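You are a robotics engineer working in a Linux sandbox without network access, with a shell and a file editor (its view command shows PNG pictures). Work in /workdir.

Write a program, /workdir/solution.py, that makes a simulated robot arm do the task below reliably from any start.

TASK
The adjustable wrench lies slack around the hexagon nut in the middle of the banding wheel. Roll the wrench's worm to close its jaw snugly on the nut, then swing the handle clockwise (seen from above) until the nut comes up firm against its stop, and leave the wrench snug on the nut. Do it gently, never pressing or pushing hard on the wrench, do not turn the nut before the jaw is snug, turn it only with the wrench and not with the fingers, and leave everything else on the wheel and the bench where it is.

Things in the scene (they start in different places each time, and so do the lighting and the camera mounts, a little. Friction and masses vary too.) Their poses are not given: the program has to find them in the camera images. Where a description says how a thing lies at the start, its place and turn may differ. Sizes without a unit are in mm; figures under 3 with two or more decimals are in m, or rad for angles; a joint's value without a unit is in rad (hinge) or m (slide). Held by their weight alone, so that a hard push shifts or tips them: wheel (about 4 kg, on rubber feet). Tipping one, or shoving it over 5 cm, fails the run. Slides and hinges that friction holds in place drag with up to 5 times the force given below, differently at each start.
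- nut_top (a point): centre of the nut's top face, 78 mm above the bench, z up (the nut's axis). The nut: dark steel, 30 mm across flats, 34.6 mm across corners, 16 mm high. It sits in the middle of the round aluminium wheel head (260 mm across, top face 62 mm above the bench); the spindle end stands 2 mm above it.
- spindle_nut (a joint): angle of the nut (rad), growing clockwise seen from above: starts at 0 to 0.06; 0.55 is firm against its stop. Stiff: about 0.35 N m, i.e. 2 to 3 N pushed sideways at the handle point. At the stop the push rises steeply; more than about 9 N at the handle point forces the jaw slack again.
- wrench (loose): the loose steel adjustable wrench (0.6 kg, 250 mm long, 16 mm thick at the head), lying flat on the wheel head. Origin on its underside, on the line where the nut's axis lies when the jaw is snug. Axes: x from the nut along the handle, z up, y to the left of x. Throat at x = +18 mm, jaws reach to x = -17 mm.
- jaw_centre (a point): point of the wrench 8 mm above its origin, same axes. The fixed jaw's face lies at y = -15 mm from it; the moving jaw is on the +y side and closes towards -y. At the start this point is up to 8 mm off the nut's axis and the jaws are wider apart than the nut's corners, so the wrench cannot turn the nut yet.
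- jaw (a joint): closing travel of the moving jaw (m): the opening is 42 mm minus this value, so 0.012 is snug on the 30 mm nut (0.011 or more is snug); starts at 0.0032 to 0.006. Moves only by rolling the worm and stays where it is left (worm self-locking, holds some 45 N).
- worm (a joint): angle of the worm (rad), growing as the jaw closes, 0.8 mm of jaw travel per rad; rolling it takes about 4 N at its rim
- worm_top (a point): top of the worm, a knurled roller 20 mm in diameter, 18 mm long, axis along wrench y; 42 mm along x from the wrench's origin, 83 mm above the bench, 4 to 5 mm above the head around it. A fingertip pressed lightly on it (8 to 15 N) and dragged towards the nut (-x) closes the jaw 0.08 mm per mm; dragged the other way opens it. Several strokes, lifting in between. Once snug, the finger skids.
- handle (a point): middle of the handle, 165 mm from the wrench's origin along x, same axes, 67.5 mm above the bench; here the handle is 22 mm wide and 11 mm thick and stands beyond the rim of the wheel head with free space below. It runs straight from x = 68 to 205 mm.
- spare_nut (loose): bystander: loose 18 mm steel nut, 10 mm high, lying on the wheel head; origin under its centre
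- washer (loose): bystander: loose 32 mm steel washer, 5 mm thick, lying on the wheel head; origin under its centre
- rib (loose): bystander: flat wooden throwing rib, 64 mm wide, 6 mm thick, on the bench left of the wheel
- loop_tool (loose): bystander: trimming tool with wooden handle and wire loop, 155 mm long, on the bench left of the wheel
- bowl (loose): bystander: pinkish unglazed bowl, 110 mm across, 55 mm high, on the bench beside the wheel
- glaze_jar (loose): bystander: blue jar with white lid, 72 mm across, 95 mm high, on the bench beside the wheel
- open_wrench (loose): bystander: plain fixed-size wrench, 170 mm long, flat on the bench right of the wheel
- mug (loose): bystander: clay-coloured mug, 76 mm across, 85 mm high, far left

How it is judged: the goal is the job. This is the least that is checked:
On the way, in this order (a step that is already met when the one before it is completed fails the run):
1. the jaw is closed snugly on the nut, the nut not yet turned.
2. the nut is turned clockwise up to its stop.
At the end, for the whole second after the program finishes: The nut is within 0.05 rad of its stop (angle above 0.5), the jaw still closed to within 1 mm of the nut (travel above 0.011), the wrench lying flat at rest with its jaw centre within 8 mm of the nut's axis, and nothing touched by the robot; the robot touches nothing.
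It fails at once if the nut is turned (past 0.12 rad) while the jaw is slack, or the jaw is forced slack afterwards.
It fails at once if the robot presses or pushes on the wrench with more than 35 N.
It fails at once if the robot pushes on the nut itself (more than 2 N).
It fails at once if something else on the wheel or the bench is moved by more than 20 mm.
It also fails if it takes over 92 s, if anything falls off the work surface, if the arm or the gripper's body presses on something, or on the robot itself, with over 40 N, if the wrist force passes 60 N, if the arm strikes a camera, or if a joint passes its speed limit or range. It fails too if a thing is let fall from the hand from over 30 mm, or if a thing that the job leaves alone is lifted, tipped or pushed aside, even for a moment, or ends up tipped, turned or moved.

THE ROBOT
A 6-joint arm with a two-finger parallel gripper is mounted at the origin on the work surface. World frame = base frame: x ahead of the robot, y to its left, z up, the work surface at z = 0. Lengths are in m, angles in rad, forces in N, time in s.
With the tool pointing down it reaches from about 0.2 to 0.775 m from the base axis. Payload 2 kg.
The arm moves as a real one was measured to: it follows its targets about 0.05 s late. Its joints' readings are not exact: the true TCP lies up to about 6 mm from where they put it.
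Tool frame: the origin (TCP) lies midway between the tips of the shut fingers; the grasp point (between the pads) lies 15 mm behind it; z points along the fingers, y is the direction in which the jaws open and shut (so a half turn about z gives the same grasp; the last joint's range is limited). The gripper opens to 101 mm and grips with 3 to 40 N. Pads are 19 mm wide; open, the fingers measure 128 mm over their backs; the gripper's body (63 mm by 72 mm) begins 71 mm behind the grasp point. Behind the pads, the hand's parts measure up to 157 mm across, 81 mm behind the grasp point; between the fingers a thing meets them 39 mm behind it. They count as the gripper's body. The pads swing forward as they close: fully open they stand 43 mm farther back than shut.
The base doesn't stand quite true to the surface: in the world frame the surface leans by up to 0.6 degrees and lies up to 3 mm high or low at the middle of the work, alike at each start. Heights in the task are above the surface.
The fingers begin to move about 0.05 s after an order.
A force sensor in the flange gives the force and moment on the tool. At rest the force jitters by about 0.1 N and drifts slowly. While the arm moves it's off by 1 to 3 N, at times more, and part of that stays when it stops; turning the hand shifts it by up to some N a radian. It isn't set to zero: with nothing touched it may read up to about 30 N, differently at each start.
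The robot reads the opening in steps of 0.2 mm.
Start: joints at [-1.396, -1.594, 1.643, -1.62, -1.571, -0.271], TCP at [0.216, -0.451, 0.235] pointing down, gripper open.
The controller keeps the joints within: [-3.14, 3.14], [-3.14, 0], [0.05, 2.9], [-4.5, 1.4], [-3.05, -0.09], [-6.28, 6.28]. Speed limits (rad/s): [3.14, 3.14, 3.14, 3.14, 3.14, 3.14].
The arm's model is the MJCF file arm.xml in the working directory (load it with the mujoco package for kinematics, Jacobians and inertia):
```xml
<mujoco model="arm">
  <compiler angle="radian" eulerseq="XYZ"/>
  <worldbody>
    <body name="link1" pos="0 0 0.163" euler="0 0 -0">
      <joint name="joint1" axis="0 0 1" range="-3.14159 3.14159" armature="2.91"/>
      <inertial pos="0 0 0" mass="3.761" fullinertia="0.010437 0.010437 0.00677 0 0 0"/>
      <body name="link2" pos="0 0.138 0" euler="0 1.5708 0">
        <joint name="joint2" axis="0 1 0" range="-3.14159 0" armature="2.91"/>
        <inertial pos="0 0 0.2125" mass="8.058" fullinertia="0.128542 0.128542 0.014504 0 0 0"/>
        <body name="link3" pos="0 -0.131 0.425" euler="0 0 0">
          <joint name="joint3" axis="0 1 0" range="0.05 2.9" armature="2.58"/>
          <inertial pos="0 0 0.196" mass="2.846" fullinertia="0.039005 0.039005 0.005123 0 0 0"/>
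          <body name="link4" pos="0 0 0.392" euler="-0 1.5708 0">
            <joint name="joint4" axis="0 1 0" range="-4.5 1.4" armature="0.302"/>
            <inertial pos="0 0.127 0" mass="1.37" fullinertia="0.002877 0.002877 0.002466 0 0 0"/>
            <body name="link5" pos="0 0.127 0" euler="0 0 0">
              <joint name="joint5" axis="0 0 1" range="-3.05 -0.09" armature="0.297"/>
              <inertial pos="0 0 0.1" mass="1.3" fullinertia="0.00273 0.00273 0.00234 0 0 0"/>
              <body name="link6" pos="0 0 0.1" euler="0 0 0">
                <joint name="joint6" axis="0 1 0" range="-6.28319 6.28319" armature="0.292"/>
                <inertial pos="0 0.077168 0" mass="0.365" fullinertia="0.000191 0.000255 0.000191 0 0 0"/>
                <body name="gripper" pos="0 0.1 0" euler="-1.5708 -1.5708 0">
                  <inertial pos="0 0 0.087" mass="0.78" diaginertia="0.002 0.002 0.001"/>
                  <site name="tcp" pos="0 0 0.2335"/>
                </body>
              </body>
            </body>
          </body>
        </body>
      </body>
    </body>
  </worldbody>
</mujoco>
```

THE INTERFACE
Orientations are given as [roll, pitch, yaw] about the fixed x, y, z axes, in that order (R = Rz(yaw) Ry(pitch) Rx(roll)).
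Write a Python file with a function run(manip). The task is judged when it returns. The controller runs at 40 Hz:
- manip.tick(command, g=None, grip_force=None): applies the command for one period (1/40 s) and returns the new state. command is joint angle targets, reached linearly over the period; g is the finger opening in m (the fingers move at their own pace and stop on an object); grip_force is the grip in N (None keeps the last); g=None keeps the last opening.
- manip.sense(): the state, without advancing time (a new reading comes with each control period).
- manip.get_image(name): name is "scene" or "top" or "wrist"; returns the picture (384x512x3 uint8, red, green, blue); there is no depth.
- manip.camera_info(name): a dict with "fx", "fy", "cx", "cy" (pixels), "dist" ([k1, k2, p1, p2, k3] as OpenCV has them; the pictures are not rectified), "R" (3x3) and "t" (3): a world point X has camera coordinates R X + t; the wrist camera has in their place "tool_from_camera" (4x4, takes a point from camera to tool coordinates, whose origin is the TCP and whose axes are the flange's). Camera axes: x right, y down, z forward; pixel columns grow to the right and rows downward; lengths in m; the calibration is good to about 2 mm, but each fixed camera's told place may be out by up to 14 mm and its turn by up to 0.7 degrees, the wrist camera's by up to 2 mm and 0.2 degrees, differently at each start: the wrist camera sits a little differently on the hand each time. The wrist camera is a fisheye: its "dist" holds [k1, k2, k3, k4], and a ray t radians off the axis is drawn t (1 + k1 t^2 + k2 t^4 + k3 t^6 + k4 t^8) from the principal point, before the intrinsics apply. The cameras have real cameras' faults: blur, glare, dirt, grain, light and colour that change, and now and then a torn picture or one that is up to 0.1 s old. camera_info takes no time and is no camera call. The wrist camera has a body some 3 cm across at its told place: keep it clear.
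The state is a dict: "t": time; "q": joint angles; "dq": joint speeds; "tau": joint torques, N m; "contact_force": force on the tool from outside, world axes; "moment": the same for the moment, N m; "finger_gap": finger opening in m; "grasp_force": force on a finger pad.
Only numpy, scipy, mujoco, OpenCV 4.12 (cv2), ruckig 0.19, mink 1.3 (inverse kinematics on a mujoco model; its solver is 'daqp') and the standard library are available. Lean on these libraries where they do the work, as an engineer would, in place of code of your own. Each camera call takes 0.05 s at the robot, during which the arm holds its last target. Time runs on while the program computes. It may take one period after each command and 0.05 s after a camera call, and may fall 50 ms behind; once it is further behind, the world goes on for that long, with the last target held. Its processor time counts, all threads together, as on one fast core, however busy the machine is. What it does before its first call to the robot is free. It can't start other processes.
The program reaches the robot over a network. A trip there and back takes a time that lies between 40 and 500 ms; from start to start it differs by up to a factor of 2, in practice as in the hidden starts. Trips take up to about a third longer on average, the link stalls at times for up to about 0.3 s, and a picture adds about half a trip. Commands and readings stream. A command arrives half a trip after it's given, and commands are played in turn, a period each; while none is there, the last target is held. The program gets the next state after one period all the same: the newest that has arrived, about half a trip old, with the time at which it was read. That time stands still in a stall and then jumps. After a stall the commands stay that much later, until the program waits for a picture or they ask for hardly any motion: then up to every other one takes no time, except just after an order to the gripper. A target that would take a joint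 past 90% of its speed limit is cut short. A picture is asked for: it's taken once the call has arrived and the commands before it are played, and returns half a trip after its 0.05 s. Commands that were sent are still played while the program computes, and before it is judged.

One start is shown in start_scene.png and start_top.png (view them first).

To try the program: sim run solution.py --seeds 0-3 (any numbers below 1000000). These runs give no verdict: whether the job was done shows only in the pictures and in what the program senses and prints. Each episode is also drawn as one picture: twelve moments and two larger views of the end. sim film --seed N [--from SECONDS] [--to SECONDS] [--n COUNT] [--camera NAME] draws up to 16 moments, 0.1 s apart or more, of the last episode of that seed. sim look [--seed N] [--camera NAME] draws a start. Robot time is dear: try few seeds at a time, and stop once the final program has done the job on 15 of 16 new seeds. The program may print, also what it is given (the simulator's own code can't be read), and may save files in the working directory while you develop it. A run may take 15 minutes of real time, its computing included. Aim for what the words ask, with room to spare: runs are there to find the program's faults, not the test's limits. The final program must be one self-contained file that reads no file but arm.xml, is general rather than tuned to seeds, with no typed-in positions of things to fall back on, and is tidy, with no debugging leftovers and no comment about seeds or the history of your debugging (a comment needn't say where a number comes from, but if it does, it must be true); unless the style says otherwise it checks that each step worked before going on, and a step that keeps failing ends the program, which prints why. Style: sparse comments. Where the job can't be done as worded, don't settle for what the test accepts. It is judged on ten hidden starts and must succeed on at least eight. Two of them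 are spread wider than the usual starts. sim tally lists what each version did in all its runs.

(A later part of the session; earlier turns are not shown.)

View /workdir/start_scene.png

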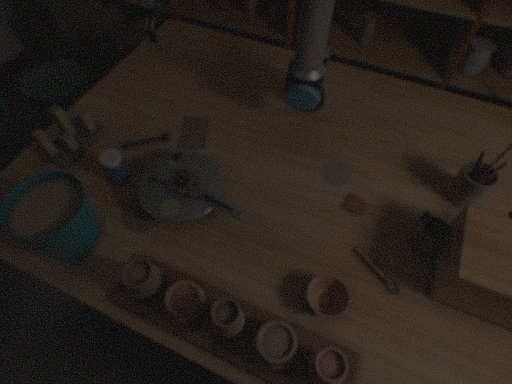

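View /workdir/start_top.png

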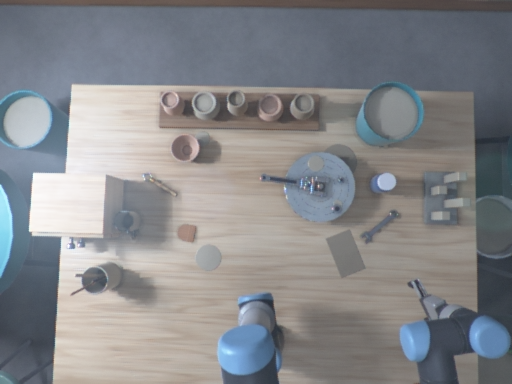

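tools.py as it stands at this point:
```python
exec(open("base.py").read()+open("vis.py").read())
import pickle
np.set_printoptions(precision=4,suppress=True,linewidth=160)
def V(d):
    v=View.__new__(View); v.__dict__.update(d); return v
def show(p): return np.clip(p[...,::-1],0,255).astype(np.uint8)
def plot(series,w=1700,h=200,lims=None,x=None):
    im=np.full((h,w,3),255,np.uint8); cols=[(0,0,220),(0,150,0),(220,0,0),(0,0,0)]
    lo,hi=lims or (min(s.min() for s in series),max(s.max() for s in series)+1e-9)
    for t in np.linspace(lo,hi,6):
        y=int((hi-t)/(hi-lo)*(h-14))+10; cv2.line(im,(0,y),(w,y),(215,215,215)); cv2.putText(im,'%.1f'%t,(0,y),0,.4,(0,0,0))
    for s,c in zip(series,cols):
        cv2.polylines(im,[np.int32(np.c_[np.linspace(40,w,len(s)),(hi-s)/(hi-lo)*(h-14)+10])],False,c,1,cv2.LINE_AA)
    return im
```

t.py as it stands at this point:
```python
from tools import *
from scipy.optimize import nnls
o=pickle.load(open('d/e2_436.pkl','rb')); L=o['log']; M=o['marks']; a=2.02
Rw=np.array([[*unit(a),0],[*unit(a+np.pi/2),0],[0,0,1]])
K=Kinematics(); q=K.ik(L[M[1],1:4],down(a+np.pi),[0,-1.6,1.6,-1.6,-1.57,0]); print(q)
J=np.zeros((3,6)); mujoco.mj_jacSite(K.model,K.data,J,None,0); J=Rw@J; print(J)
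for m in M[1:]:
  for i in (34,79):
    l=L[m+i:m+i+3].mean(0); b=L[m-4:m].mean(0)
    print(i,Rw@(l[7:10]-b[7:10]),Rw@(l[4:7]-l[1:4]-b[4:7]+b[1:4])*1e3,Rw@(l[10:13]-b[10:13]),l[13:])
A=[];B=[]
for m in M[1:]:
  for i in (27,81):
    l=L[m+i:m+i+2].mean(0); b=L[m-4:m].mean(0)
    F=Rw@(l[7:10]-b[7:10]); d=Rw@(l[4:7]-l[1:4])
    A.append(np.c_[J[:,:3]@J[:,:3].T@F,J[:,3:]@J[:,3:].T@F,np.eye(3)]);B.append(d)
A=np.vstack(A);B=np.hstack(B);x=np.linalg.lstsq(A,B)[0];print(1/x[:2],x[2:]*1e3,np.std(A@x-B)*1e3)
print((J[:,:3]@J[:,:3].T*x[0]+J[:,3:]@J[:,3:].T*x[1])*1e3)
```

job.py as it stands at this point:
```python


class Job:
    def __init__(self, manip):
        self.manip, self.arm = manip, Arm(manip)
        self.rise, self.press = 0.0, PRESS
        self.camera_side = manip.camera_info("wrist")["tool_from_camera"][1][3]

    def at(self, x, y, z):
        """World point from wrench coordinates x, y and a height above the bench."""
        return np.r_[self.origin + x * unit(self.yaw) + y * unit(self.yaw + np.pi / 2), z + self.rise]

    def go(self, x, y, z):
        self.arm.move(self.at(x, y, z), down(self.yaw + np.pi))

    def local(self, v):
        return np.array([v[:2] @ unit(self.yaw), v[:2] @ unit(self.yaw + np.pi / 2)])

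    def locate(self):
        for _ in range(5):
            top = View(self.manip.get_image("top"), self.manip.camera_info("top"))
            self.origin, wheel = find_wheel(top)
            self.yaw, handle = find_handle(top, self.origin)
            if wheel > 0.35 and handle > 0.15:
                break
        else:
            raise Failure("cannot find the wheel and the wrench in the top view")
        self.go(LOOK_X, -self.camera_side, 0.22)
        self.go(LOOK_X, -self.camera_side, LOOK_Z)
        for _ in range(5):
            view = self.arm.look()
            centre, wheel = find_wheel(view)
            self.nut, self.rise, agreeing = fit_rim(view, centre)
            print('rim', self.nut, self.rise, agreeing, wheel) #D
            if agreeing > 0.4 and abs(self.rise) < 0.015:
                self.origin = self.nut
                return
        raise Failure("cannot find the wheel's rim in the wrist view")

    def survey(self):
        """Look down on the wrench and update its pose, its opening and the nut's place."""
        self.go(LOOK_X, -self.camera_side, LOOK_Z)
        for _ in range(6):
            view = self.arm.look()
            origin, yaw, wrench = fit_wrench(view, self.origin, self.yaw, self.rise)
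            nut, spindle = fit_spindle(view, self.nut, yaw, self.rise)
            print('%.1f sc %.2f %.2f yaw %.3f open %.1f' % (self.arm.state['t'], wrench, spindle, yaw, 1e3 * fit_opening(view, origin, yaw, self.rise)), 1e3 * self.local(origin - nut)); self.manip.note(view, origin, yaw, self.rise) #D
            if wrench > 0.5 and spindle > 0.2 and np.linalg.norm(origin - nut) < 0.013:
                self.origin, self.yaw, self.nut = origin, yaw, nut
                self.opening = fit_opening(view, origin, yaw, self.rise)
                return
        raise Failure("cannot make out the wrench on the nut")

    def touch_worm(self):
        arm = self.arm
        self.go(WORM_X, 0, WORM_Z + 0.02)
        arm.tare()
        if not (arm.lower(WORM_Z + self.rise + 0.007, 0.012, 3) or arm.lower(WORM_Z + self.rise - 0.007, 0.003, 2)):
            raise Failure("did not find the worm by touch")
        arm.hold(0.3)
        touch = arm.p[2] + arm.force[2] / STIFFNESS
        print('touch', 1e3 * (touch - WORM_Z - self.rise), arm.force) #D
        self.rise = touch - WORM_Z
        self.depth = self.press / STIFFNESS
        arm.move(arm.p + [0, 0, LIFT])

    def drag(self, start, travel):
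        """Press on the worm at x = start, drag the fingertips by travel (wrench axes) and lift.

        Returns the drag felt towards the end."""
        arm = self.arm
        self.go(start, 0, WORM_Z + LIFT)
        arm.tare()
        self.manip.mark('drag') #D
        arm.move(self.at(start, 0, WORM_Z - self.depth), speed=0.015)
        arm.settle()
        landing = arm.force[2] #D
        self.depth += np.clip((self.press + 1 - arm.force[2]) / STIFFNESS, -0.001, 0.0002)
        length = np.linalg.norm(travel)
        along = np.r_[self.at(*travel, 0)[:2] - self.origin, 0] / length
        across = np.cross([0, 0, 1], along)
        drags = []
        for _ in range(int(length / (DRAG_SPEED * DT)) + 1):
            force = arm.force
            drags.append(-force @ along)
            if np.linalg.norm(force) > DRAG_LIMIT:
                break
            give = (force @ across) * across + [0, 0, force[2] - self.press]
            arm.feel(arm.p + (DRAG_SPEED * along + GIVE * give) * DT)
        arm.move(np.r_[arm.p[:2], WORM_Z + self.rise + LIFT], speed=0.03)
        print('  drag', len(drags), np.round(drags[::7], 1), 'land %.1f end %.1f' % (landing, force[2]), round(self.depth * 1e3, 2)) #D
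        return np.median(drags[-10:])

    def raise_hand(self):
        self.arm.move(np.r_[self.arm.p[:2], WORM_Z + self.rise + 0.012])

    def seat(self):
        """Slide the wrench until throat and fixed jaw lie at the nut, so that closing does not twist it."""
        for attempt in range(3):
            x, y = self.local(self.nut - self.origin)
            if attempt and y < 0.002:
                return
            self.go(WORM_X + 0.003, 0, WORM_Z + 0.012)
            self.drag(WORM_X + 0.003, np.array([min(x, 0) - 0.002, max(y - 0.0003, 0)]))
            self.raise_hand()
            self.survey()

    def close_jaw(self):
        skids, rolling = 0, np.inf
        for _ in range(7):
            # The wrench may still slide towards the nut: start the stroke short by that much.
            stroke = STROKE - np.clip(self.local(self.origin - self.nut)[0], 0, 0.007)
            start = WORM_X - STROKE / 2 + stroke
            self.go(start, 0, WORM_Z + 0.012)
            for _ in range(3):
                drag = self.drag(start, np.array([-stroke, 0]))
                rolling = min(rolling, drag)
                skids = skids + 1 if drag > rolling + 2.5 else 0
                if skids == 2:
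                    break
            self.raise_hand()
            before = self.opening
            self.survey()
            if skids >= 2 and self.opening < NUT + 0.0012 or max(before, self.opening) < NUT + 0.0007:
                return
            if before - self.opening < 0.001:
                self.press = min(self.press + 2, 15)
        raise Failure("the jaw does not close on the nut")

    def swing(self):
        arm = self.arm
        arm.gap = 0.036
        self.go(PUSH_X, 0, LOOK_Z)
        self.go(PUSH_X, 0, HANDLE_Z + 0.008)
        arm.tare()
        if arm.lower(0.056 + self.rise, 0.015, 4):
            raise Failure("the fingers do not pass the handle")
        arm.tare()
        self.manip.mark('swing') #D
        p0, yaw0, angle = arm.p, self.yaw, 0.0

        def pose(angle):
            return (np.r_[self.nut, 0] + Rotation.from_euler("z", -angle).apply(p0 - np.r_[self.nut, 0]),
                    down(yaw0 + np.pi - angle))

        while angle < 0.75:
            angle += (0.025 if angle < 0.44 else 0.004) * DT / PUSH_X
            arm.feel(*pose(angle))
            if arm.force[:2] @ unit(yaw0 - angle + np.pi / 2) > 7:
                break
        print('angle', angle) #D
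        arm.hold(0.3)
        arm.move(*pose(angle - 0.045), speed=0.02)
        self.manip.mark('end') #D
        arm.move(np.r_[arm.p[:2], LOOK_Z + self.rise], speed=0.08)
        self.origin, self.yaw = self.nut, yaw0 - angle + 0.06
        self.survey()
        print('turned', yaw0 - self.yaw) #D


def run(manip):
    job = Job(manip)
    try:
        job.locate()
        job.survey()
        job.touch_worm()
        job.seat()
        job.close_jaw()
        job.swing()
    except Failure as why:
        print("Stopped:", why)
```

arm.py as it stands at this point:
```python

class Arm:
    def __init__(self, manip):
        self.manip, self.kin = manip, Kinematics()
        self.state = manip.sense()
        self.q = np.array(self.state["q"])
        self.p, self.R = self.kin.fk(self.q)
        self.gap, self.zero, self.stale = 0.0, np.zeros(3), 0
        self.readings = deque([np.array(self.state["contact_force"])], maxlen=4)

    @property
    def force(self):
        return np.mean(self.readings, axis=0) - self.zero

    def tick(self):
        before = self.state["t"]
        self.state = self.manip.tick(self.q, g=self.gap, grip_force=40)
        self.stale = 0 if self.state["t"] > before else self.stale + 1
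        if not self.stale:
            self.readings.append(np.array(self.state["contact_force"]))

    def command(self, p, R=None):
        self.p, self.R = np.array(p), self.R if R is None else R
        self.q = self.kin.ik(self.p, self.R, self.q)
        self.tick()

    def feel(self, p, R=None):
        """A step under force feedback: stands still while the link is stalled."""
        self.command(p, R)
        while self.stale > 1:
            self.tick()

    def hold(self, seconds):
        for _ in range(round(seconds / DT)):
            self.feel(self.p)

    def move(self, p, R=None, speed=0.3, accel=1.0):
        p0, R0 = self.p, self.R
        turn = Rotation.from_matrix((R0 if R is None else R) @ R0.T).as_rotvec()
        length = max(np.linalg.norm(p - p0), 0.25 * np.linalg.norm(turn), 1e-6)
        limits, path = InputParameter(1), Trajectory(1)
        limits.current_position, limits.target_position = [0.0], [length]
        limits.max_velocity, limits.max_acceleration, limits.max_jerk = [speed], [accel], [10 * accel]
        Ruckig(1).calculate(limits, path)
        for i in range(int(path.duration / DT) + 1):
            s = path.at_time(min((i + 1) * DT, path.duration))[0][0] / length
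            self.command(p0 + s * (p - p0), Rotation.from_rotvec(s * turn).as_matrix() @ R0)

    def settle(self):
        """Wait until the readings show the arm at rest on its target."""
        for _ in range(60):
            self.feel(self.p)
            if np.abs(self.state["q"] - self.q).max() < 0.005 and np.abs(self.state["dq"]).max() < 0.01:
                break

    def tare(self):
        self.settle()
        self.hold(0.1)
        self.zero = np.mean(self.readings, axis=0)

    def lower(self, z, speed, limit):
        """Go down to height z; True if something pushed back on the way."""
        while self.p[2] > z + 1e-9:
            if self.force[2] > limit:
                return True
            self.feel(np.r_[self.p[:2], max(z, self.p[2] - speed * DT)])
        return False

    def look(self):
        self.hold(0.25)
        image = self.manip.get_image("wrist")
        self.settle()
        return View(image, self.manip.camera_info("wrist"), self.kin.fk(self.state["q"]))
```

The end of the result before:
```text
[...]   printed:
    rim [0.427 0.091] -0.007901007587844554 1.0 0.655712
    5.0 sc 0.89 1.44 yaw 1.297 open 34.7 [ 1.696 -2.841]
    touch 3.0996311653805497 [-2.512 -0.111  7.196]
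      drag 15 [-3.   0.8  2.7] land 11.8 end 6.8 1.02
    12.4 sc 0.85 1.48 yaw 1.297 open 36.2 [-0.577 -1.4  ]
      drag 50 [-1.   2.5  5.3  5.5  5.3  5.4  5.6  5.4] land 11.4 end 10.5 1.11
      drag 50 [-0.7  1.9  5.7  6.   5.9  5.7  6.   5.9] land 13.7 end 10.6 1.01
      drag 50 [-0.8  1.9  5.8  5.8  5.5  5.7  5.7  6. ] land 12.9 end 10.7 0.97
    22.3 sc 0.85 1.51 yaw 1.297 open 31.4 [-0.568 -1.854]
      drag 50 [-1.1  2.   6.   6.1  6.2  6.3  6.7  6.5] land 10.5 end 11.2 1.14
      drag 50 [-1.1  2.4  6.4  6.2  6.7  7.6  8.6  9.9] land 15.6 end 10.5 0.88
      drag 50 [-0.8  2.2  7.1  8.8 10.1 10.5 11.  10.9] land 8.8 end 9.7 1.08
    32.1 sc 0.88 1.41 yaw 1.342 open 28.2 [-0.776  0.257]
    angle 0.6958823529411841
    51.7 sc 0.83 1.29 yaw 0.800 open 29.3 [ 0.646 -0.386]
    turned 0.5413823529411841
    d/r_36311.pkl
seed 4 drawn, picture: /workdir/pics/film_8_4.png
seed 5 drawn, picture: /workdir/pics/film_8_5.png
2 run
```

```bash
cd /workdir; cat > ps.py <<'E'
from tools import *
import sys
K=Kinematics(); rows=[]; Ps=[]
for fn in sys.argv[1:]:
    o=pickle.load(open(fn,'rb')); L=o['log']; M=dict(o['marks']); l=L[M['swing']:M['end']+20]
    T=[K.fk(q) for q in l[:,7:13]]; f=l[:,13:16]-L[M['swing']-4:M['swing'],13:16].mean(0)
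    ft=np.array([R.T@x*[-1,1,-1] for (p,R),x in zip(T,f)])
    yaw=np.unwrap([np.arctan2(R[1,0],R[0,0]) for p,R in T])
    rows.append(plot(list(ft.T)+[2*l[:,20]],1400,lims=(-5,10),h=240 if len(sys.argv)<5 else 150)); rows.append(plot([yaw[0]-yaw],1400,h=60 if len(sys.argv)<5 else 40,lims=(0,.75)))
    Ps.append(np.hstack([show(V(dict(d,image=np.float32(d['image']))).patch(og,a,np.arange(-.035,.07,.0004),np.arange(-.04,.04,.0004),.078+r)) for d,og,a,r in o['views'][:8]]))
cv2.imwrite('n.png',np.vstack(rows)); w=max(p.shape[1] for p in Ps)
cv2.imwrite('m.png',np.vstack([np.pad(p,((0,0),(0,w-p.shape[1]),(0,0))) for p in Ps]))
E
python ps.py d/r_89808.pkl d/r_36311.pkl
```

View /workdir/n.png

View /workdir/m.png

View /workdir/pics/film_8_5.png

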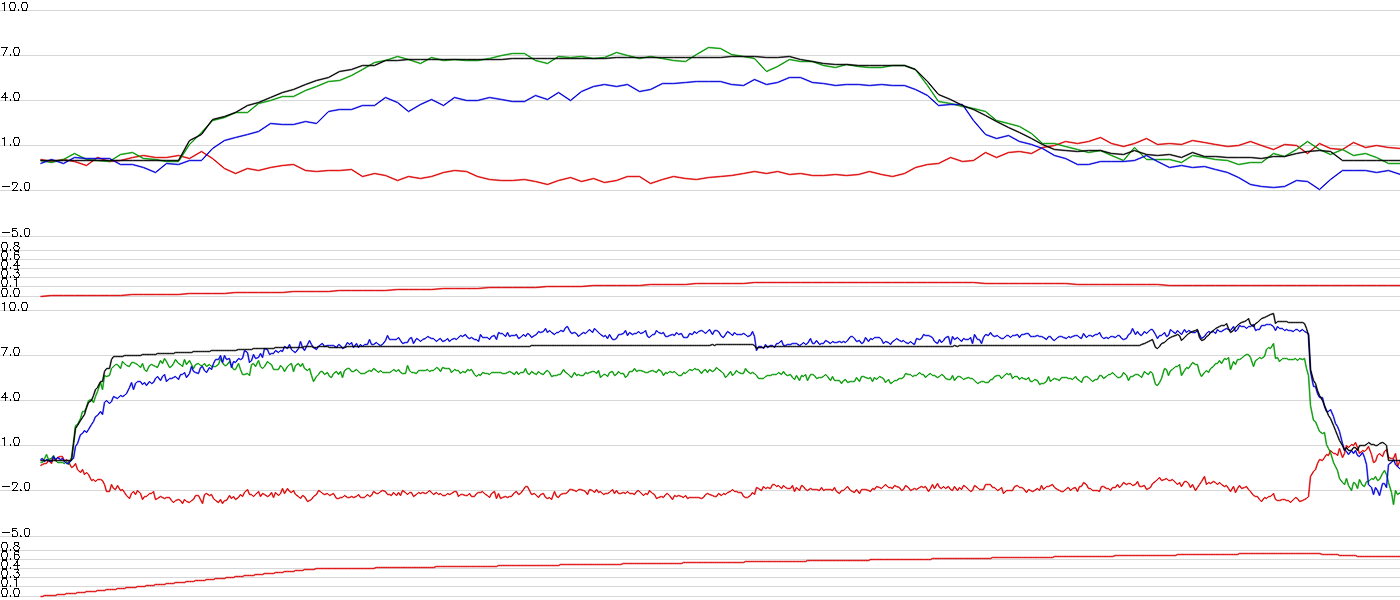

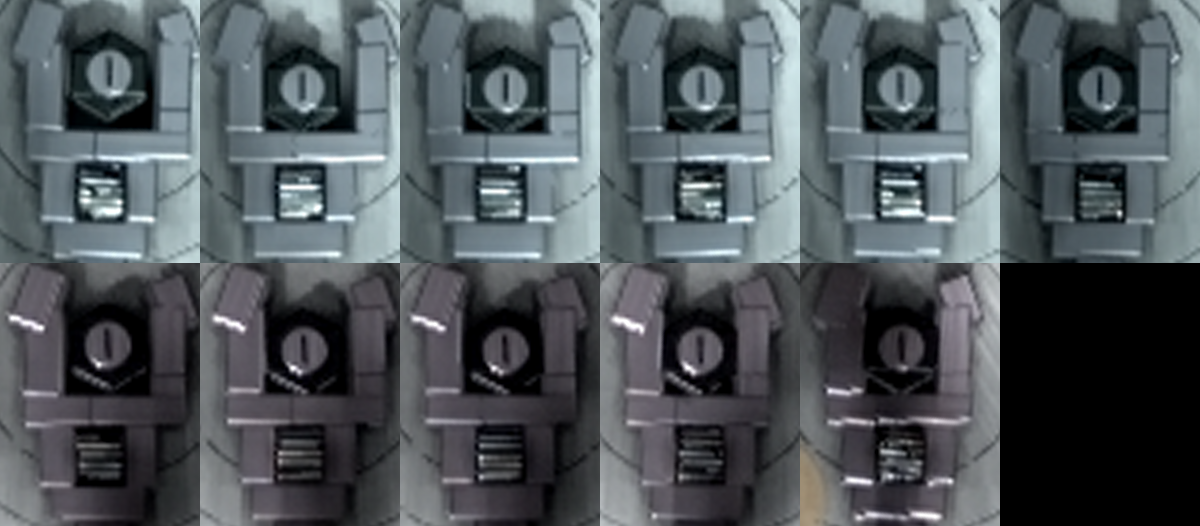

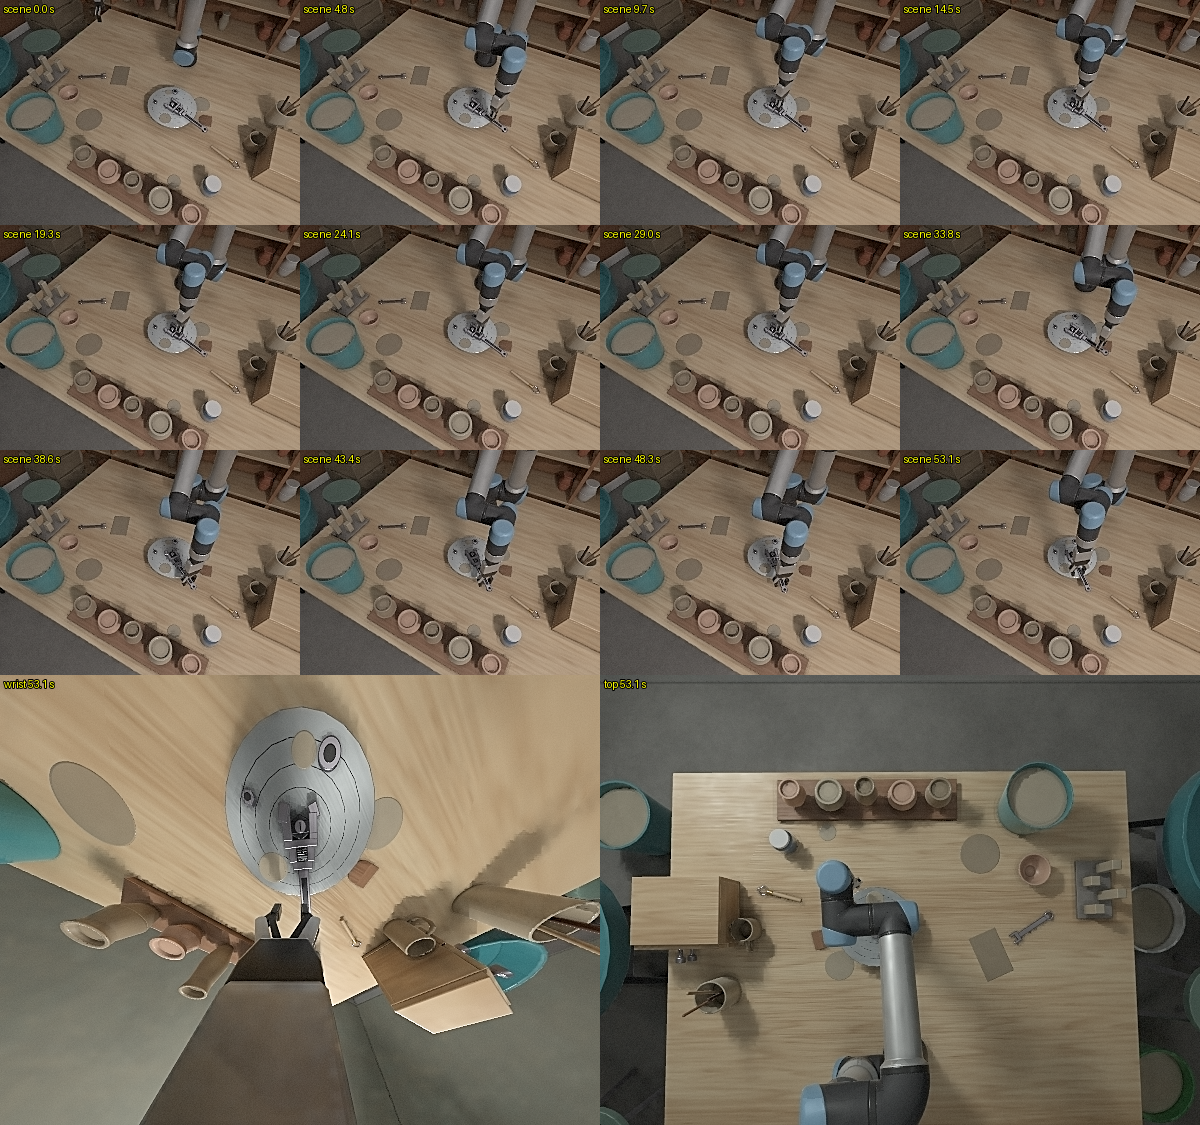

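```bash
cd /workdir; cat > t.py <<'E'
from tools import *
import sys
K=Kinematics()
o=pickle.load(open(sys.argv[1],'rb')); L=o['log']; M=dict(o['marks']); l=L[M['swing']:M['end']+20]
T=[K.fk(q) for q in l[:,7:13]]; f=l[:,13:16]-L[M['swing']-4:M['swing'],13:16].mean(0)
ft=np.array([R.T@x*[-1,1,-1] for (p,R),x in zip(T,f)])
yaw=np.unwrap([np.arctan2(R[1,0],R[0,0]) for p,R in T])
for i in list(range(10,50,2))+list(range(50,len(l)-150,25))+list(range(len(l)-150,len(l),3)):
    print(i,'%.4f gap %.2f pad %.2f z %.2f'%(yaw[0]-yaw[i],l[i,19]*1e3,2*l[i,20],T[i][0][2]*1e3),ft[i].round(1))
E
python t.py d/r_36311.pkl
```

```text
10 0.0258 gap 36.02 pad 0.00 z 51.21 [ 0.3 -0.1  0.2]
12 0.0331 gap 36.02 pad 0.00 z 51.20 [ 0.1 -0.  -0.2]
14 0.0405 gap 36.02 pad 0.00 z 51.20 [-0.4  0.2  0.1]
16 0.0478 gap 36.02 pad 2.14 z 51.16 [-0.2  2.3  1. ]
18 0.0551 gap 36.02 pad 2.65 z 51.14 [-0.8  2.8  1.7]
20 0.0612 gap 36.02 pad 3.06 z 51.13 [-0.9  3.3  2. ]
22 0.0697 gap 36.02 pad 3.83 z 51.12 [-0.9  4.   2. ]
24 0.0758 gap 36.02 pad 4.31 z 51.11 [-1.3  3.9  2.6]
26 0.0843 gap 36.02 pad 4.87 z 51.10 [-1.3  4.6  3. ]
28 0.0904 gap 36.02 pad 5.25 z 51.10 [-1.3  4.7  3. ]
30 0.0990 gap 36.20 pad 6.12 z 51.09 [-2.1  5.6  4. ]
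32 0.1063 gap 36.20 pad 6.74 z 51.09 [-1.6  6.1  3.9]
34 0.1124 gap 36.20 pad 6.92 z 51.08 [-1.9  6.4  4.2]
36 0.1210 gap 36.20 pad 6.93 z 51.08 [-1.9  6.1  4.3]
38 0.1283 gap 36.20 pad 6.95 z 51.09 [-2.1  6.5  4.3]
40 0.1356 gap 36.20 pad 6.97 z 51.10 [-2.5  6.2  4.9]
42 0.1430 gap 36.20 pad 6.99 z 51.11 [-2.   6.5  4.8]
44 0.1503 gap 36.20 pad 7.00 z 51.12 [-2.   6.4  5.2]
46 0.1577 gap 36.20 pad 7.02 z 51.13 [-2.6  6.4  5.1]
48 0.1638 gap 36.20 pad 7.04 z 51.13 [-2.4  5.9  5. ]
50 0.1724 gap 36.20 pad 7.06 z 51.14 [-2.2  6.4  5.1]
75 0.2642 gap 36.20 pad 7.27 z 51.24 [-2.2  6.3  5.9]
100 0.3561 gap 36.20 pad 7.45 z 51.35 [-2.1  6.1  6.9]
125 0.4415 gap 36.20 pad 7.55 z 51.44 [-2.   5.7  7.6]
150 0.4564 gap 36.20 pad 7.56 z 51.46 [-2.   6.1  7.7]
175 0.4711 gap 36.20 pad 7.58 z 51.48 [-1.9  5.9  8.2]
200 0.4858 gap 36.20 pad 7.60 z 51.49 [-2.2  5.8  8.2]
225 0.5005 gap 36.20 pad 7.61 z 51.50 [-2.3  5.8  8.5]
250 0.5152 gap 36.20 pad 7.63 z 51.51 [-1.9  5.8  8.7]
275 0.5297 gap 36.20 pad 7.66 z 51.53 [-2.2  6.   8.4]
300 0.5446 gap 36.20 pad 7.67 z 51.54 [-2.2  5.8  8.6]
325 0.5593 gap 36.20 pad 7.54 z 51.50 [-1.7  5.5  7.4]
350 0.5740 gap 36.20 pad 7.57 z 51.51 [-2.   5.5  7.7]
375 0.5887 gap 36.20 pad 7.58 z 51.53 [-1.9  5.5  8.2]
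400 0.6032 gap 36.20 pad 7.60 z 51.54 [-1.8  5.8  8.2]
425 0.6181 gap 36.20 pad 7.62 z 51.55 [-1.6  5.2  8.4]
450 0.6328 gap 36.20 pad 7.64 z 51.57 [-1.7  5.1  8.3]
462 0.6399 gap 36.20 pad 7.65 z 51.57 [-1.8  5.4  8.2]
465 0.6414 gap 36.20 pad 7.65 z 51.58 [-1.8  5.6  8.3]
468 0.6432 gap 36.20 pad 7.65 z 51.58 [-1.7  5.2  8.1]
471 0.6450 gap 36.20 pad 7.65 z 51.57 [-1.8  5.5  8.3]
474 0.6469 gap 36.20 pad 7.65 z 51.57 [-2.   5.4  8.3]
477 0.6487 gap 36.20 pad 7.66 z 51.57 [-1.7  5.7  8.2]
480 0.6503 gap 36.20 pad 7.66 z 51.58 [-1.8  5.7  8.1]
483 0.6522 gap 36.20 pad 7.66 z 51.58 [-1.8  5.7  8.2]
486 0.6540 gap 36.20 pad 7.66 z 51.58 [-1.6  5.6  8.1]
489 0.6558 gap 36.20 pad 7.66 z 51.58 [-1.5  5.3  8.4]
492 0.6575 gap 36.20 pad 7.67 z 51.58 [-1.6  5.7  8.4]
495 0.6593 gap 36.20 pad 7.69 z 51.58 [-1.7  5.5  8.3]
498 0.6610 gap 36.20 pad 7.92 z 51.58 [-1.9  5.7  8.6]
501 0.6628 gap 36.20 pad 7.48 z 51.59 [-1.4  5.1  8.3]
504 0.6646 gap 36.20 pad 7.74 z 51.59 [-1.3  5.4  8.3]
507 0.6661 gap 36.20 pad 8.08 z 51.60 [-1.3  5.6  8.3]
510 0.6680 gap 36.20 pad 8.31 z 51.59 [-1.4  6.3  8.4]
513 0.6698 gap 36.20 pad 8.00 z 51.59 [-1.7  5.6  8.3]
516 0.6714 gap 36.20 pad 8.42 z 51.58 [-1.5  6.1  8.6]
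519 0.6733 gap 36.20 pad 8.67 z 51.58 [-2.   6.4  8.5]
522 0.6751 gap 36.20 pad 7.97 z 51.60 [-1.4  5.6  8.1]
525 0.6767 gap 36.20 pad 8.34 z 51.60 [-1.4  5.8  8.6]
528 0.6786 gap 36.20 pad 8.75 z 51.59 [-1.5  6.5  8.5]
531 0.6803 gap 36.20 pad 8.96 z 51.59 [-1.6  6.4  8.6]
534 0.6821 gap 36.20 pad 8.78 z 51.59 [-1.8  6.8  8.7]
537 0.6838 gap 36.20 pad 8.86 z 51.58 [-2.1  6.4  8.6]
540 0.6856 gap 36.20 pad 9.20 z 51.58 [-1.8  6.8  8.9]
543 0.6873 gap 36.20 pad 9.41 z 51.58 [-1.9  7.   8.9]
546 0.6891 gap 36.20 pad 9.07 z 51.57 [-2.4  6.7  8.7]
549 0.6909 gap 36.20 pad 9.45 z 51.57 [-2.7  6.8  8.9]
552 0.6926 gap 36.20 pad 9.66 z 51.57 [-2.4  7.5  9. ]
555 0.6944 gap 36.20 pad 9.08 z 51.56 [-2.6  6.8  8.6]
558 0.6950 gap 36.20 pad 9.24 z 51.56 [-2.6  6.8  8.8]
561 0.6950 gap 36.20 pad 9.19 z 51.56 [-2.6  6.7  8.6]
564 0.6950 gap 36.20 pad 9.18 z 51.56 [-2.5  6.8  8.7]
567 0.6950 gap 36.20 pad 9.18 z 51.56 [-2.7  6.7  8.7]
570 0.6940 gap 36.20 pad 8.28 z 51.57 [-2.4  5.6  8.4]
573 0.6894 gap 36.20 pad 5.12 z 51.54 [-0.6  2.6  4.9]
576 0.6830 gap 36.20 pad 4.02 z 51.47 [-0.   1.8  4.2]
579 0.6771 gap 36.20 pad 3.03 z 51.42 [0.4 0.8 3.3]
582 0.6711 gap 36.02 pad 2.03 z 51.38 [ 0.5 -0.4  2.5]
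585 0.6652 gap 36.02 pad 1.03 z 51.32 [ 0.2 -1.4  1.1]
588 0.6600 gap 36.02 pad 0.66 z 51.28 [ 0.9 -1.6  0.4]
591 0.6535 gap 36.02 pad 0.86 z 51.26 [ 1.2 -1.5  0.7]
594 0.6508 gap 36.02 pad 0.98 z 51.24 [ 0.7 -1.6  0.6]
597 0.6507 gap 36.02 pad 1.22 z 51.39 [ 0.9 -1.4 -1.6]
600 0.6508 gap 36.02 pad 1.01 z 54.03 [-0.1 -1.1 -1.8]
603 0.6508 gap 36.02 pad 1.21 z 58.99 [ 0.3 -0.9 -1.5]
606 0.6508 gap 36.02 pad 0.00 z 65.87 [ 0.2 -1.5 -0.3]
609 0.6508 gap 36.02 pad 0.00 z 72.03 [ 0.5 -2.  -0.2]
```

```bash
cd /workdir; python - <<'E'
s=open('job.py').read()
a=s.index("    def survey("); b=s.index("    def touch_worm(")
s=s[:a]+'''    def survey(self):
        """Look down on the wrench until two pictures agree on its pose, its opening and the nut's place."""
        self.go(LOOK_X, -self.camera_side, LOOK_Z)
        self.arm.hold(0.25)
        fits = []
        for _ in range(10):
            view = self.arm.look()
            origin, yaw, wrench = fit_wrench(view, self.origin, self.yaw, self.rise)
            nut, spindle = fit_spindle(view, self.nut, yaw, self.rise)
            print('%.1f sc %.2f %.2f yaw %.3f open %.1f' % (self.arm.state['t'], wrench, spindle, yaw, 1e3 * fit_opening(view, origin, yaw, self.rise)), 1e3 * self.local(origin - nut)); fits or self.manip.note(view, origin, yaw, self.rise) #D
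            if wrench < 0.4 or spindle < 0.15 or np.linalg.norm(origin - nut) > 0.013:
                continue
            fit = np.r_[origin, nut, yaw, fit_opening(view, origin, yaw, self.rise)]
            for other in fits:
                if np.all(np.abs(fit - other) < [0.001, 0.001, 0.001, 0.001, 0.015, 0.002]):
                    mean = (fit + other) / 2
                    self.origin, self.nut, self.yaw, self.opening = mean[:2], mean[2:4], mean[4], mean[5]
                    return
            fits.append(fit)
        raise Failure("cannot make out the wrench on the nut")

'''+s[b:]
s=s.replace('''        self.go(WORM_X, 0, WORM_Z + 0.02)
        arm.tare()
        if not (arm.lower(WORM_Z + self.rise + 0.007, 0.012, 3) or arm.lower(WORM_Z + self.rise - 0.007, 0.003, 2)):
''','''        self.go(WORM_X, 0, WORM_Z + 0.02)
        self.go(WORM_X, 0, WORM_Z + 0.012)
        arm.tare()
        if not arm.lower(WORM_Z + self.rise - 0.006, 0.003, 2):
''')
s=s.replace("        for _ in range(5):\n            view = self.arm.look()","        self.arm.hold(0.25)\n        for _ in range(5):\n            view = self.arm.look()")
s=s.replace("np.clip((self.press + 1 - arm.force[2]) / STIFFNESS, -0.001, 0.0002)","np.clip(0.5 * (self.press + 1 - arm.force[2]) / STIFFNESS, -0.0005, 0.00015)")
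s=s.replace("self.rise, self.press = 0.0, PRESS","self.rise, self.press, self.rolling = 0.0, PRESS, np.inf")
a=s.index("    def close_jaw(")
s=s[:a]+'''    def close_jaw(self, wanted_skids):
        """Stroke the worm until the fingers skid on it and the jaw is seen to be shut."""
        skids = 0
        for _ in range(6):
            # The wrench may still slide towards the nut: start the stroke short by that much.
            stroke = STROKE - np.clip(self.local(self.origin - self.nut)[0], 0, 0.007)
            start = WORM_X - STROKE / 2 + stroke
            self.go(start, 0, WORM_Z + 0.012)
            for _ in range(3):
                drag = self.drag(start, np.array([-stroke, 0]))
                self.rolling = min(self.rolling, drag)
                skids = skids + 1 if drag > max(self.rolling + 2.5, 0.7 * self.press) else 0
                if skids >= wanted_skids:
                    break
            self.raise_hand()
            before = self.opening
            self.survey()
            if skids >= wanted_skids and self.opening < NUT + 0.002 or max(before, self.opening) < NUT + 0.0006:
                return
            if before - self.opening < 0.001:
                self.press = min(self.press + 1.5, 14)
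        raise Failure("the jaw does not close on the nut")

    def orbit(self, speed, give=np.zeros(3)):
        """One step of the hand about the nut's axis, clockwise for a positive speed."""
        turn, axis = Rotation.from_euler("z", -speed * DT / PUSH_X).as_matrix(), np.r_[self.nut, 0]
        self.arm.feel(axis + turn @ (self.arm.p + give * DT - axis), turn @ self.arm.R)
        return speed * DT / PUSH_X

    def push_handle(self, turned):
        """Push the handle round with one pad until the push rises above its steady level, then let go."""
        arm = self.arm
        arm.gap = 0.036
        self.go(PUSH_X, 0, LOOK_Z)
        self.go(PUSH_X, 0, HANDLE_Z + 0.006)
        arm.tare()
        if arm.lower(WHEEL_Z - 0.006 + self.rise, 0.015, 4):
            raise Failure("the fingers do not pass the handle")
        arm.tare()
        self.manip.mark('swing') #D
        angle, contact, angles, pushes = 0.0, 0.0, [], []
        while True:
            # The pad's own reading is far steadier than the wrist's; it is the mean of both pads.
            angles.append(angle)
            pushes.append(2 * arm.state["grasp_force"])
            push, outward = min(pushes[-3:]), -arm.R[:, 0]
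            if max(pushes) < 0.5:
                contact = angle
            if push > PUSH_LIMIT or np.linalg.norm(arm.force) > 14:
                break
            travel = angle - contact
            near = turned + travel > LEAST_TURN
            if near and travel > 0.17:
                steady = np.median(pushes[np.searchsorted(angles, angle - 0.09):np.searchsorted(angles, angle - 0.03)])
                if push > steady + 1.0:
                    print('steady %.2f' % steady) #D
                    break
            if contact > 0.15 or turned + travel > STOP + 0.16:
                arm.move(np.r_[arm.p[:2], LOOK_Z + self.rise], speed=0.05)
                raise Failure("the handle swings without meeting the stop")
            # Yield along and above the handle, leaning on it just enough to keep it flat and seated.
            give = (arm.force @ outward - 0.5) * outward + [0, 0, arm.force[2] - 1.5]
            speed = 0.005 if near or travel < 0.01 and angle > 0.03 else 0.02
            angle += self.orbit(speed, 0.7 * GIVE * give * (push > 1))
        print('contact %.3f travel %.3f push %.2f' % (contact, angle - contact, push)) #D
        for _ in range(80):
            angle += self.orbit(-0.012)
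            if arm.state["grasp_force"] < 0.05:
                break
        self.manip.mark('end') #D
        arm.move(np.r_[arm.p[:2], LOOK_Z + self.rise], speed=0.06)
        arm.gap = 0.0
        self.origin, self.yaw = self.nut, self.yaw - angle + 0.02

    def swing(self):
        start = self.yaw
        for _ in range(2):
            self.push_handle(start - self.yaw)
            self.survey()
            print('turned %.3f' % (start - self.yaw)) #D
            self.close_jaw(1)
            if start - self.yaw > LEAST_TURN:
                return start - self.yaw
        raise Failure(f"the nut sticks after {start - self.yaw:.2f} rad")


def run(manip):
    job = Job(manip)
    try:
        job.locate()
        job.survey()
        job.touch_worm()
        job.seat()
        job.close_jaw(2)
        print(f"Done: the nut turned {job.swing():.2f} rad to its stop, and the jaw is snug.")
    except Failure as why:
        print("Stopped:", why)
'''
open('job.py','w').write(s)
s=open('arm.py').read()
s=s.replace("        self.hold(0.25)\n        image","        image")
open('arm.py','w').write(s)
E
sed -i 's/^STROKE, DRAG.*/&\nSTOP, LEAST_TURN, PUSH_LIMIT = 0.55, 0.43, 9.3/' base.py
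cat base.py vis.py arm.py job.py dbg.py > x.py; sim run x.py --seeds 6-8
```

```text
seed 6: ran (71.3 s, 0.69 s of it while the program computed)
  peaks (forces smoothed over 0.04 s; joint_speed as a share of its limit): {'wrist_N': 15.58, 'joint_speed': 0.34}
  printed:
    rim [ 0.587 -0.1  ] -0.001443666793903886 0.9277777777777778 0.6785006
    4.5 sc 0.65 0.99 yaw 1.115 open 38.8 [ 6.186 -2.149]
    4.7 sc 0.67 1.00 yaw 1.116 open 38.7 [ 6.201 -2.327]
    touch -1.4516584392913452 [-2.09   0.713  5.08 ]
      drag 29 [-1.2  2.   2.8  3.3  3.6] land 9.1 end 8.4 1.1
    14.8 sc 0.68 1.14 yaw 1.116 open 39.0 [-0.543 -1.286]
    15.0 sc 0.68 1.16 yaw 1.120 open 39.0 [-0.509 -1.496]
      drag 50 [-0.3  3.8  5.4  5.8  5.9  5.7  5.8  5.7] land 11.1 end 10.4 1.16
      drag 50 [-0.1  2.9  5.8  6.   6.2  5.9  5.8  5.9] land 12.4 end 10.2 1.16
      drag 50 [-0.2  2.6  5.5  5.7  6.   5.8  5.6  5.5] land 12.0 end 10.7 1.18
    25.0 sc 0.69 1.00 yaw 1.128 open 35.2 [-0.638 -2.504]
    25.2 sc 0.70 1.03 yaw 1.128 open 35.3 [-0.754 -2.357]
      drag 50 [-0.3  3.8  5.5  5.5  5.9  5.6  5.4  5.7] land 12.3 end 10.6 1.19
      drag 50 [-0.2  3.7  5.8  5.7  6.1  5.9  5.6  5.8] land 12.1 end 10.8 1.21
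      drag 50 [-0.6  2.4  5.2  5.8  6.   6.3  6.6  6.3] land 12.5 end 11.0 1.21
    34.9 sc 0.69 1.05 yaw 1.110 open 32.2 [-0.674 -1.755]
    35.1 sc 0.70 1.01 yaw 1.110 open 31.7 [-0.708 -1.768]
      drag 50 [-0.4  3.6  5.9  6.2  6.1  6.6  6.8  6.8] land 12.6 end 11.3 1.2
      drag 50 [-0.7  3.2  5.9  6.4  6.9  8.4 10.3 11.4] land 12.5 end 10.4 1.2
      drag 50 [-0.2  3.1 10.1 10.3 10.6 10.9 11.4 11.9] land 11.5 end 10.5 1.24
    44.8 sc 0.71 1.04 yaw 1.104 open 30.0 [-1.011 -0.468]
    45.0 sc 0.70 1.02 yaw 1.100 open 30.1 [-1.022 -0.154]
    steady 6.66
    contact 0.038 travel 0.581 push 7.69
    60.0 sc 0.70 1.15 yaw 0.568 open 40.8 [-0.45   0.765]
    60.2 sc 0.71 1.22 yaw 0.568 open 40.8 [-0.5    0.744]
    turned 0.534
      drag 50 [-3.3  2.2  8.7  9.   9.6 10.  10.3 10.4] land 14.0 end 9.4 1.18
    64.9 sc 0.70 1.13 yaw 0.586 open 41.9 [-0.336 -0.455]
    65.1 sc 0.68 1.04 yaw 0.582 open 41.8 [-0.434 -0.151]
      drag 50 [-2.7  2.6  9.2  9.5 10.3 10.6 11.4 11.5] land 13.5 end 10.7 1.2
    69.7 sc 0.63 0.88 yaw 0.583 open 29.8 [-0.404  0.086]
    69.9 sc 0.68 1.10 yaw 0.580 open 30.0 [-0.572  0.396]
    Done: the nut turned 0.52 rad to its stop, and the jaw is snug.
    d/r_48992.pkl
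seed 7: ran (66.42 s, 0.38 s of it while the program computed)
  peaks (forces smoothed over 0.04 s; joint_speed as a share of its limit): {'wrist_N': 14.8, 'joint_speed': 0.33}
  printed:
    rim [0.535 0.091] -0.003676814035823265 0.8666666666666667 0.7437496
    4.9 sc 0.75 0.76 yaw 1.324 open 38.5 [ 2.648 -2.532]
    5.1 sc 0.68 0.68 yaw 1.320 open 38.6 [ 2.699 -2.403]
    touch 0.15142085719097378 [-2.049 -0.007  5.417]
      drag 18 [-2.4  1.4  3.2] land 11.3 end 7.9 1.01
    14.6 sc 0.78 0.77 yaw 1.316 open 38.4 [-0.332 -0.69 ]
    14.8 sc 0.76 0.73 yaw 1.316 open 38.4 [-0.323 -0.803]
      drag 50 [-0.9  2.3  5.4  5.2  5.4  5.3  5.4  5.4] land 10.1 end 10.6 1.11
      drag 50 [-0.9  2.2  5.8  5.8  6.   6.   5.8  6.2] land 12.6 end 11.0 1.1
      drag 50 [-0.8  2.5  5.5  5.7  5.6  5.6  5.6  5.9] land 12.6 end 10.5 1.1
    24.5 sc 0.74 0.77 yaw 1.323 open 34.6 [-0.37  -1.674]
    24.7 sc 0.74 0.76 yaw 1.324 open 34.6 [-0.379 -1.732]
      drag 50 [-0.8  3.2  5.3  5.5  5.4  5.4  5.4  5.6] land 12.2 end 10.7 1.11
      drag 50 [-0.7  3.   5.7  5.5  6.   5.8  6.1  6.4] land 12.1 end 11.1 1.13
      drag 50 [-0.9  3.2  5.9  6.2  6.2  6.6  6.6  6.8] land 12.9 end 10.9 1.11
    34.3 sc 0.77 0.77 yaw 1.292 open 31.7 [-0.658 -0.678]
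    34.5 sc 0.77 0.77 yaw 1.292 open 31.6 [-0.65 -0.67]
      drag 50 [-1.3  3.2  5.9  6.   6.   6.1  6.6  8.5] land 12.6 end 10.4 1.11
      drag 50 [-1.1  3.2  8.8  9.4 10.  10.5 10.8 10.7] land 12.4 end 10.1 1.11
      drag 50 [-1.5  2.7  8.5  9.2  9.6 10.3 10.5 10.9] land 12.8 end 10.1 1.1
    44.2 sc 0.77 0.77 yaw 1.275 open 30.4 [-0.98 -0.02]
    44.4 sc 0.78 0.77 yaw 1.275 open 30.4 [-0.887 -0.042]
    steady 6.55
    contact 0.037 travel 0.597 push 7.70
    60.1 sc 0.78 0.75 yaw 0.733 open 30.0 [-0.792 -0.079]
    60.2 sc 0.81 0.83 yaw 0.733 open 30.0 [-0.782 -0.175]
    turned 0.542
      drag 50 [-3.   2.8  7.8  8.4  9.1  9.4  9.6 10.2] land 14.0 end 9.2 1.04
    64.9 sc 0.73 0.71 yaw 0.736 open 30.3 [-0.789  0.272]
    65.0 sc 0.76 0.78 yaw 0.734 open 30.3 [-0.804  0.584]
    Done: the nut turned 0.54 rad to its stop, and the jaw is snug.
    d/r_50935.pkl
seed 8: ran (63.84 s, 0.38 s of it while the program computed)
  peaks (forces smoothed over 0.04 s; joint_speed as a share of its limit): {'wrist_N': 18.43, 'joint_speed': 0.32}
  printed:
    rim [ 0.494 -0.036] -0.004756408267781628 0.9277777777777778 0.71673477
    4.6 sc 0.79 0.73 yaw 1.517 open 38.0 [ 6.203 -2.774]
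    4.8 sc 0.78 0.71 yaw 1.518 open 37.9 [ 6.211 -2.798]
    touch 0.48314657334138594 [-2.513  0.573  6.698]
      drag 29 [-0.4  1.7  2.3  2.7  3. ] land 11.0 end 10.0 1.02
    14.2 sc 0.83 0.92 yaw 1.518 open 37.9 [-0.202 -1.502]
    14.5 sc 0.84 0.97 yaw 1.518 open 37.9 [-0.196 -1.496]
      drag 50 [0.8 3.8 5.7 5.6 5.4 5.6 5.8 5.6] land 12.7 end 11.0 1.02
      drag 50 [1.  3.6 5.5 5.8 5.8 6.  5.8 5.8] land 12.4 end 10.9 1.02
      drag 50 [1.1 3.4 5.7 5.7 5.6 5.4 5.8 6.1] land 12.2 end 10.9 1.03
    24.3 sc 0.85 0.79 yaw 1.519 open 34.9 [-0.549 -2.102]
    24.5 sc 0.81 0.69 yaw 1.519 open 34.9 [-0.548 -2.113]
      drag 50 [0.3 2.2 5.9 5.9 5.9 5.6 5.9 5.9] land 2.7 end 11.0 1.18
      drag 50 [1.7 3.8 6.3 6.4 6.5 6.5 6.7 6.7] land 14.7 end 12.0 1.09
      drag 50 [1.2 3.8 6.5 6.6 6.3 6.6 6.8 6.8] land 11.9 end 12.1 1.11
    34.2 sc 0.76 0.67 yaw 1.485 open 30.8 [-0.452 -0.223]
    34.4 sc 0.78 0.70 yaw 1.485 open 30.8 [-0.479 -0.191]
      drag 50 [ 1.2  4.6  7.5  8.9 10.6 12.  12.2 10.6] land 11.8 end 10.3 1.14
      drag 50 [ 0.7  2.7  7.6 11.5 11.3 11.4 11.2 11.7] land 12.8 end 11.4 1.13
    41.7 sc 0.77 0.69 yaw 1.540 open 30.7 [-0.428 -0.008]
    41.9 sc 0.80 0.73 yaw 1.542 open 30.7 [-0.455  0.03 ]
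    steady 4.71
    contact 0.035 travel 0.602 push 5.73
    57.5 sc 0.85 0.82 yaw 0.978 open 30.5 [-0.597 -0.272]
    57.7 sc 0.85 0.82 yaw 0.978 open 30.5 [-0.599 -0.263]
    turned 0.563
      drag 50 [-1.8  1.7  9.   9.3  9.7 10.  10.5 10.9] land 15.6 end 10.1 1.0
    62.3 sc 0.83 0.70 yaw 0.983 open 30.2 [-0.657  0.052]
    62.5 sc 0.85 0.74 yaw 0.983 open 30.3 [-0.69   0.041]
    Done: the nut turned 0.56 rad to its stop, and the jaw is snug.
    d/r_41241.pkl
seed 6 drawn, picture: /workdir/pics/film_11_6.png
seed 7 drawn, picture: /workdir/pics/film_11_7.png
seed 8 drawn, picture: /workdir/pics/film_11_8.png
3 run
```

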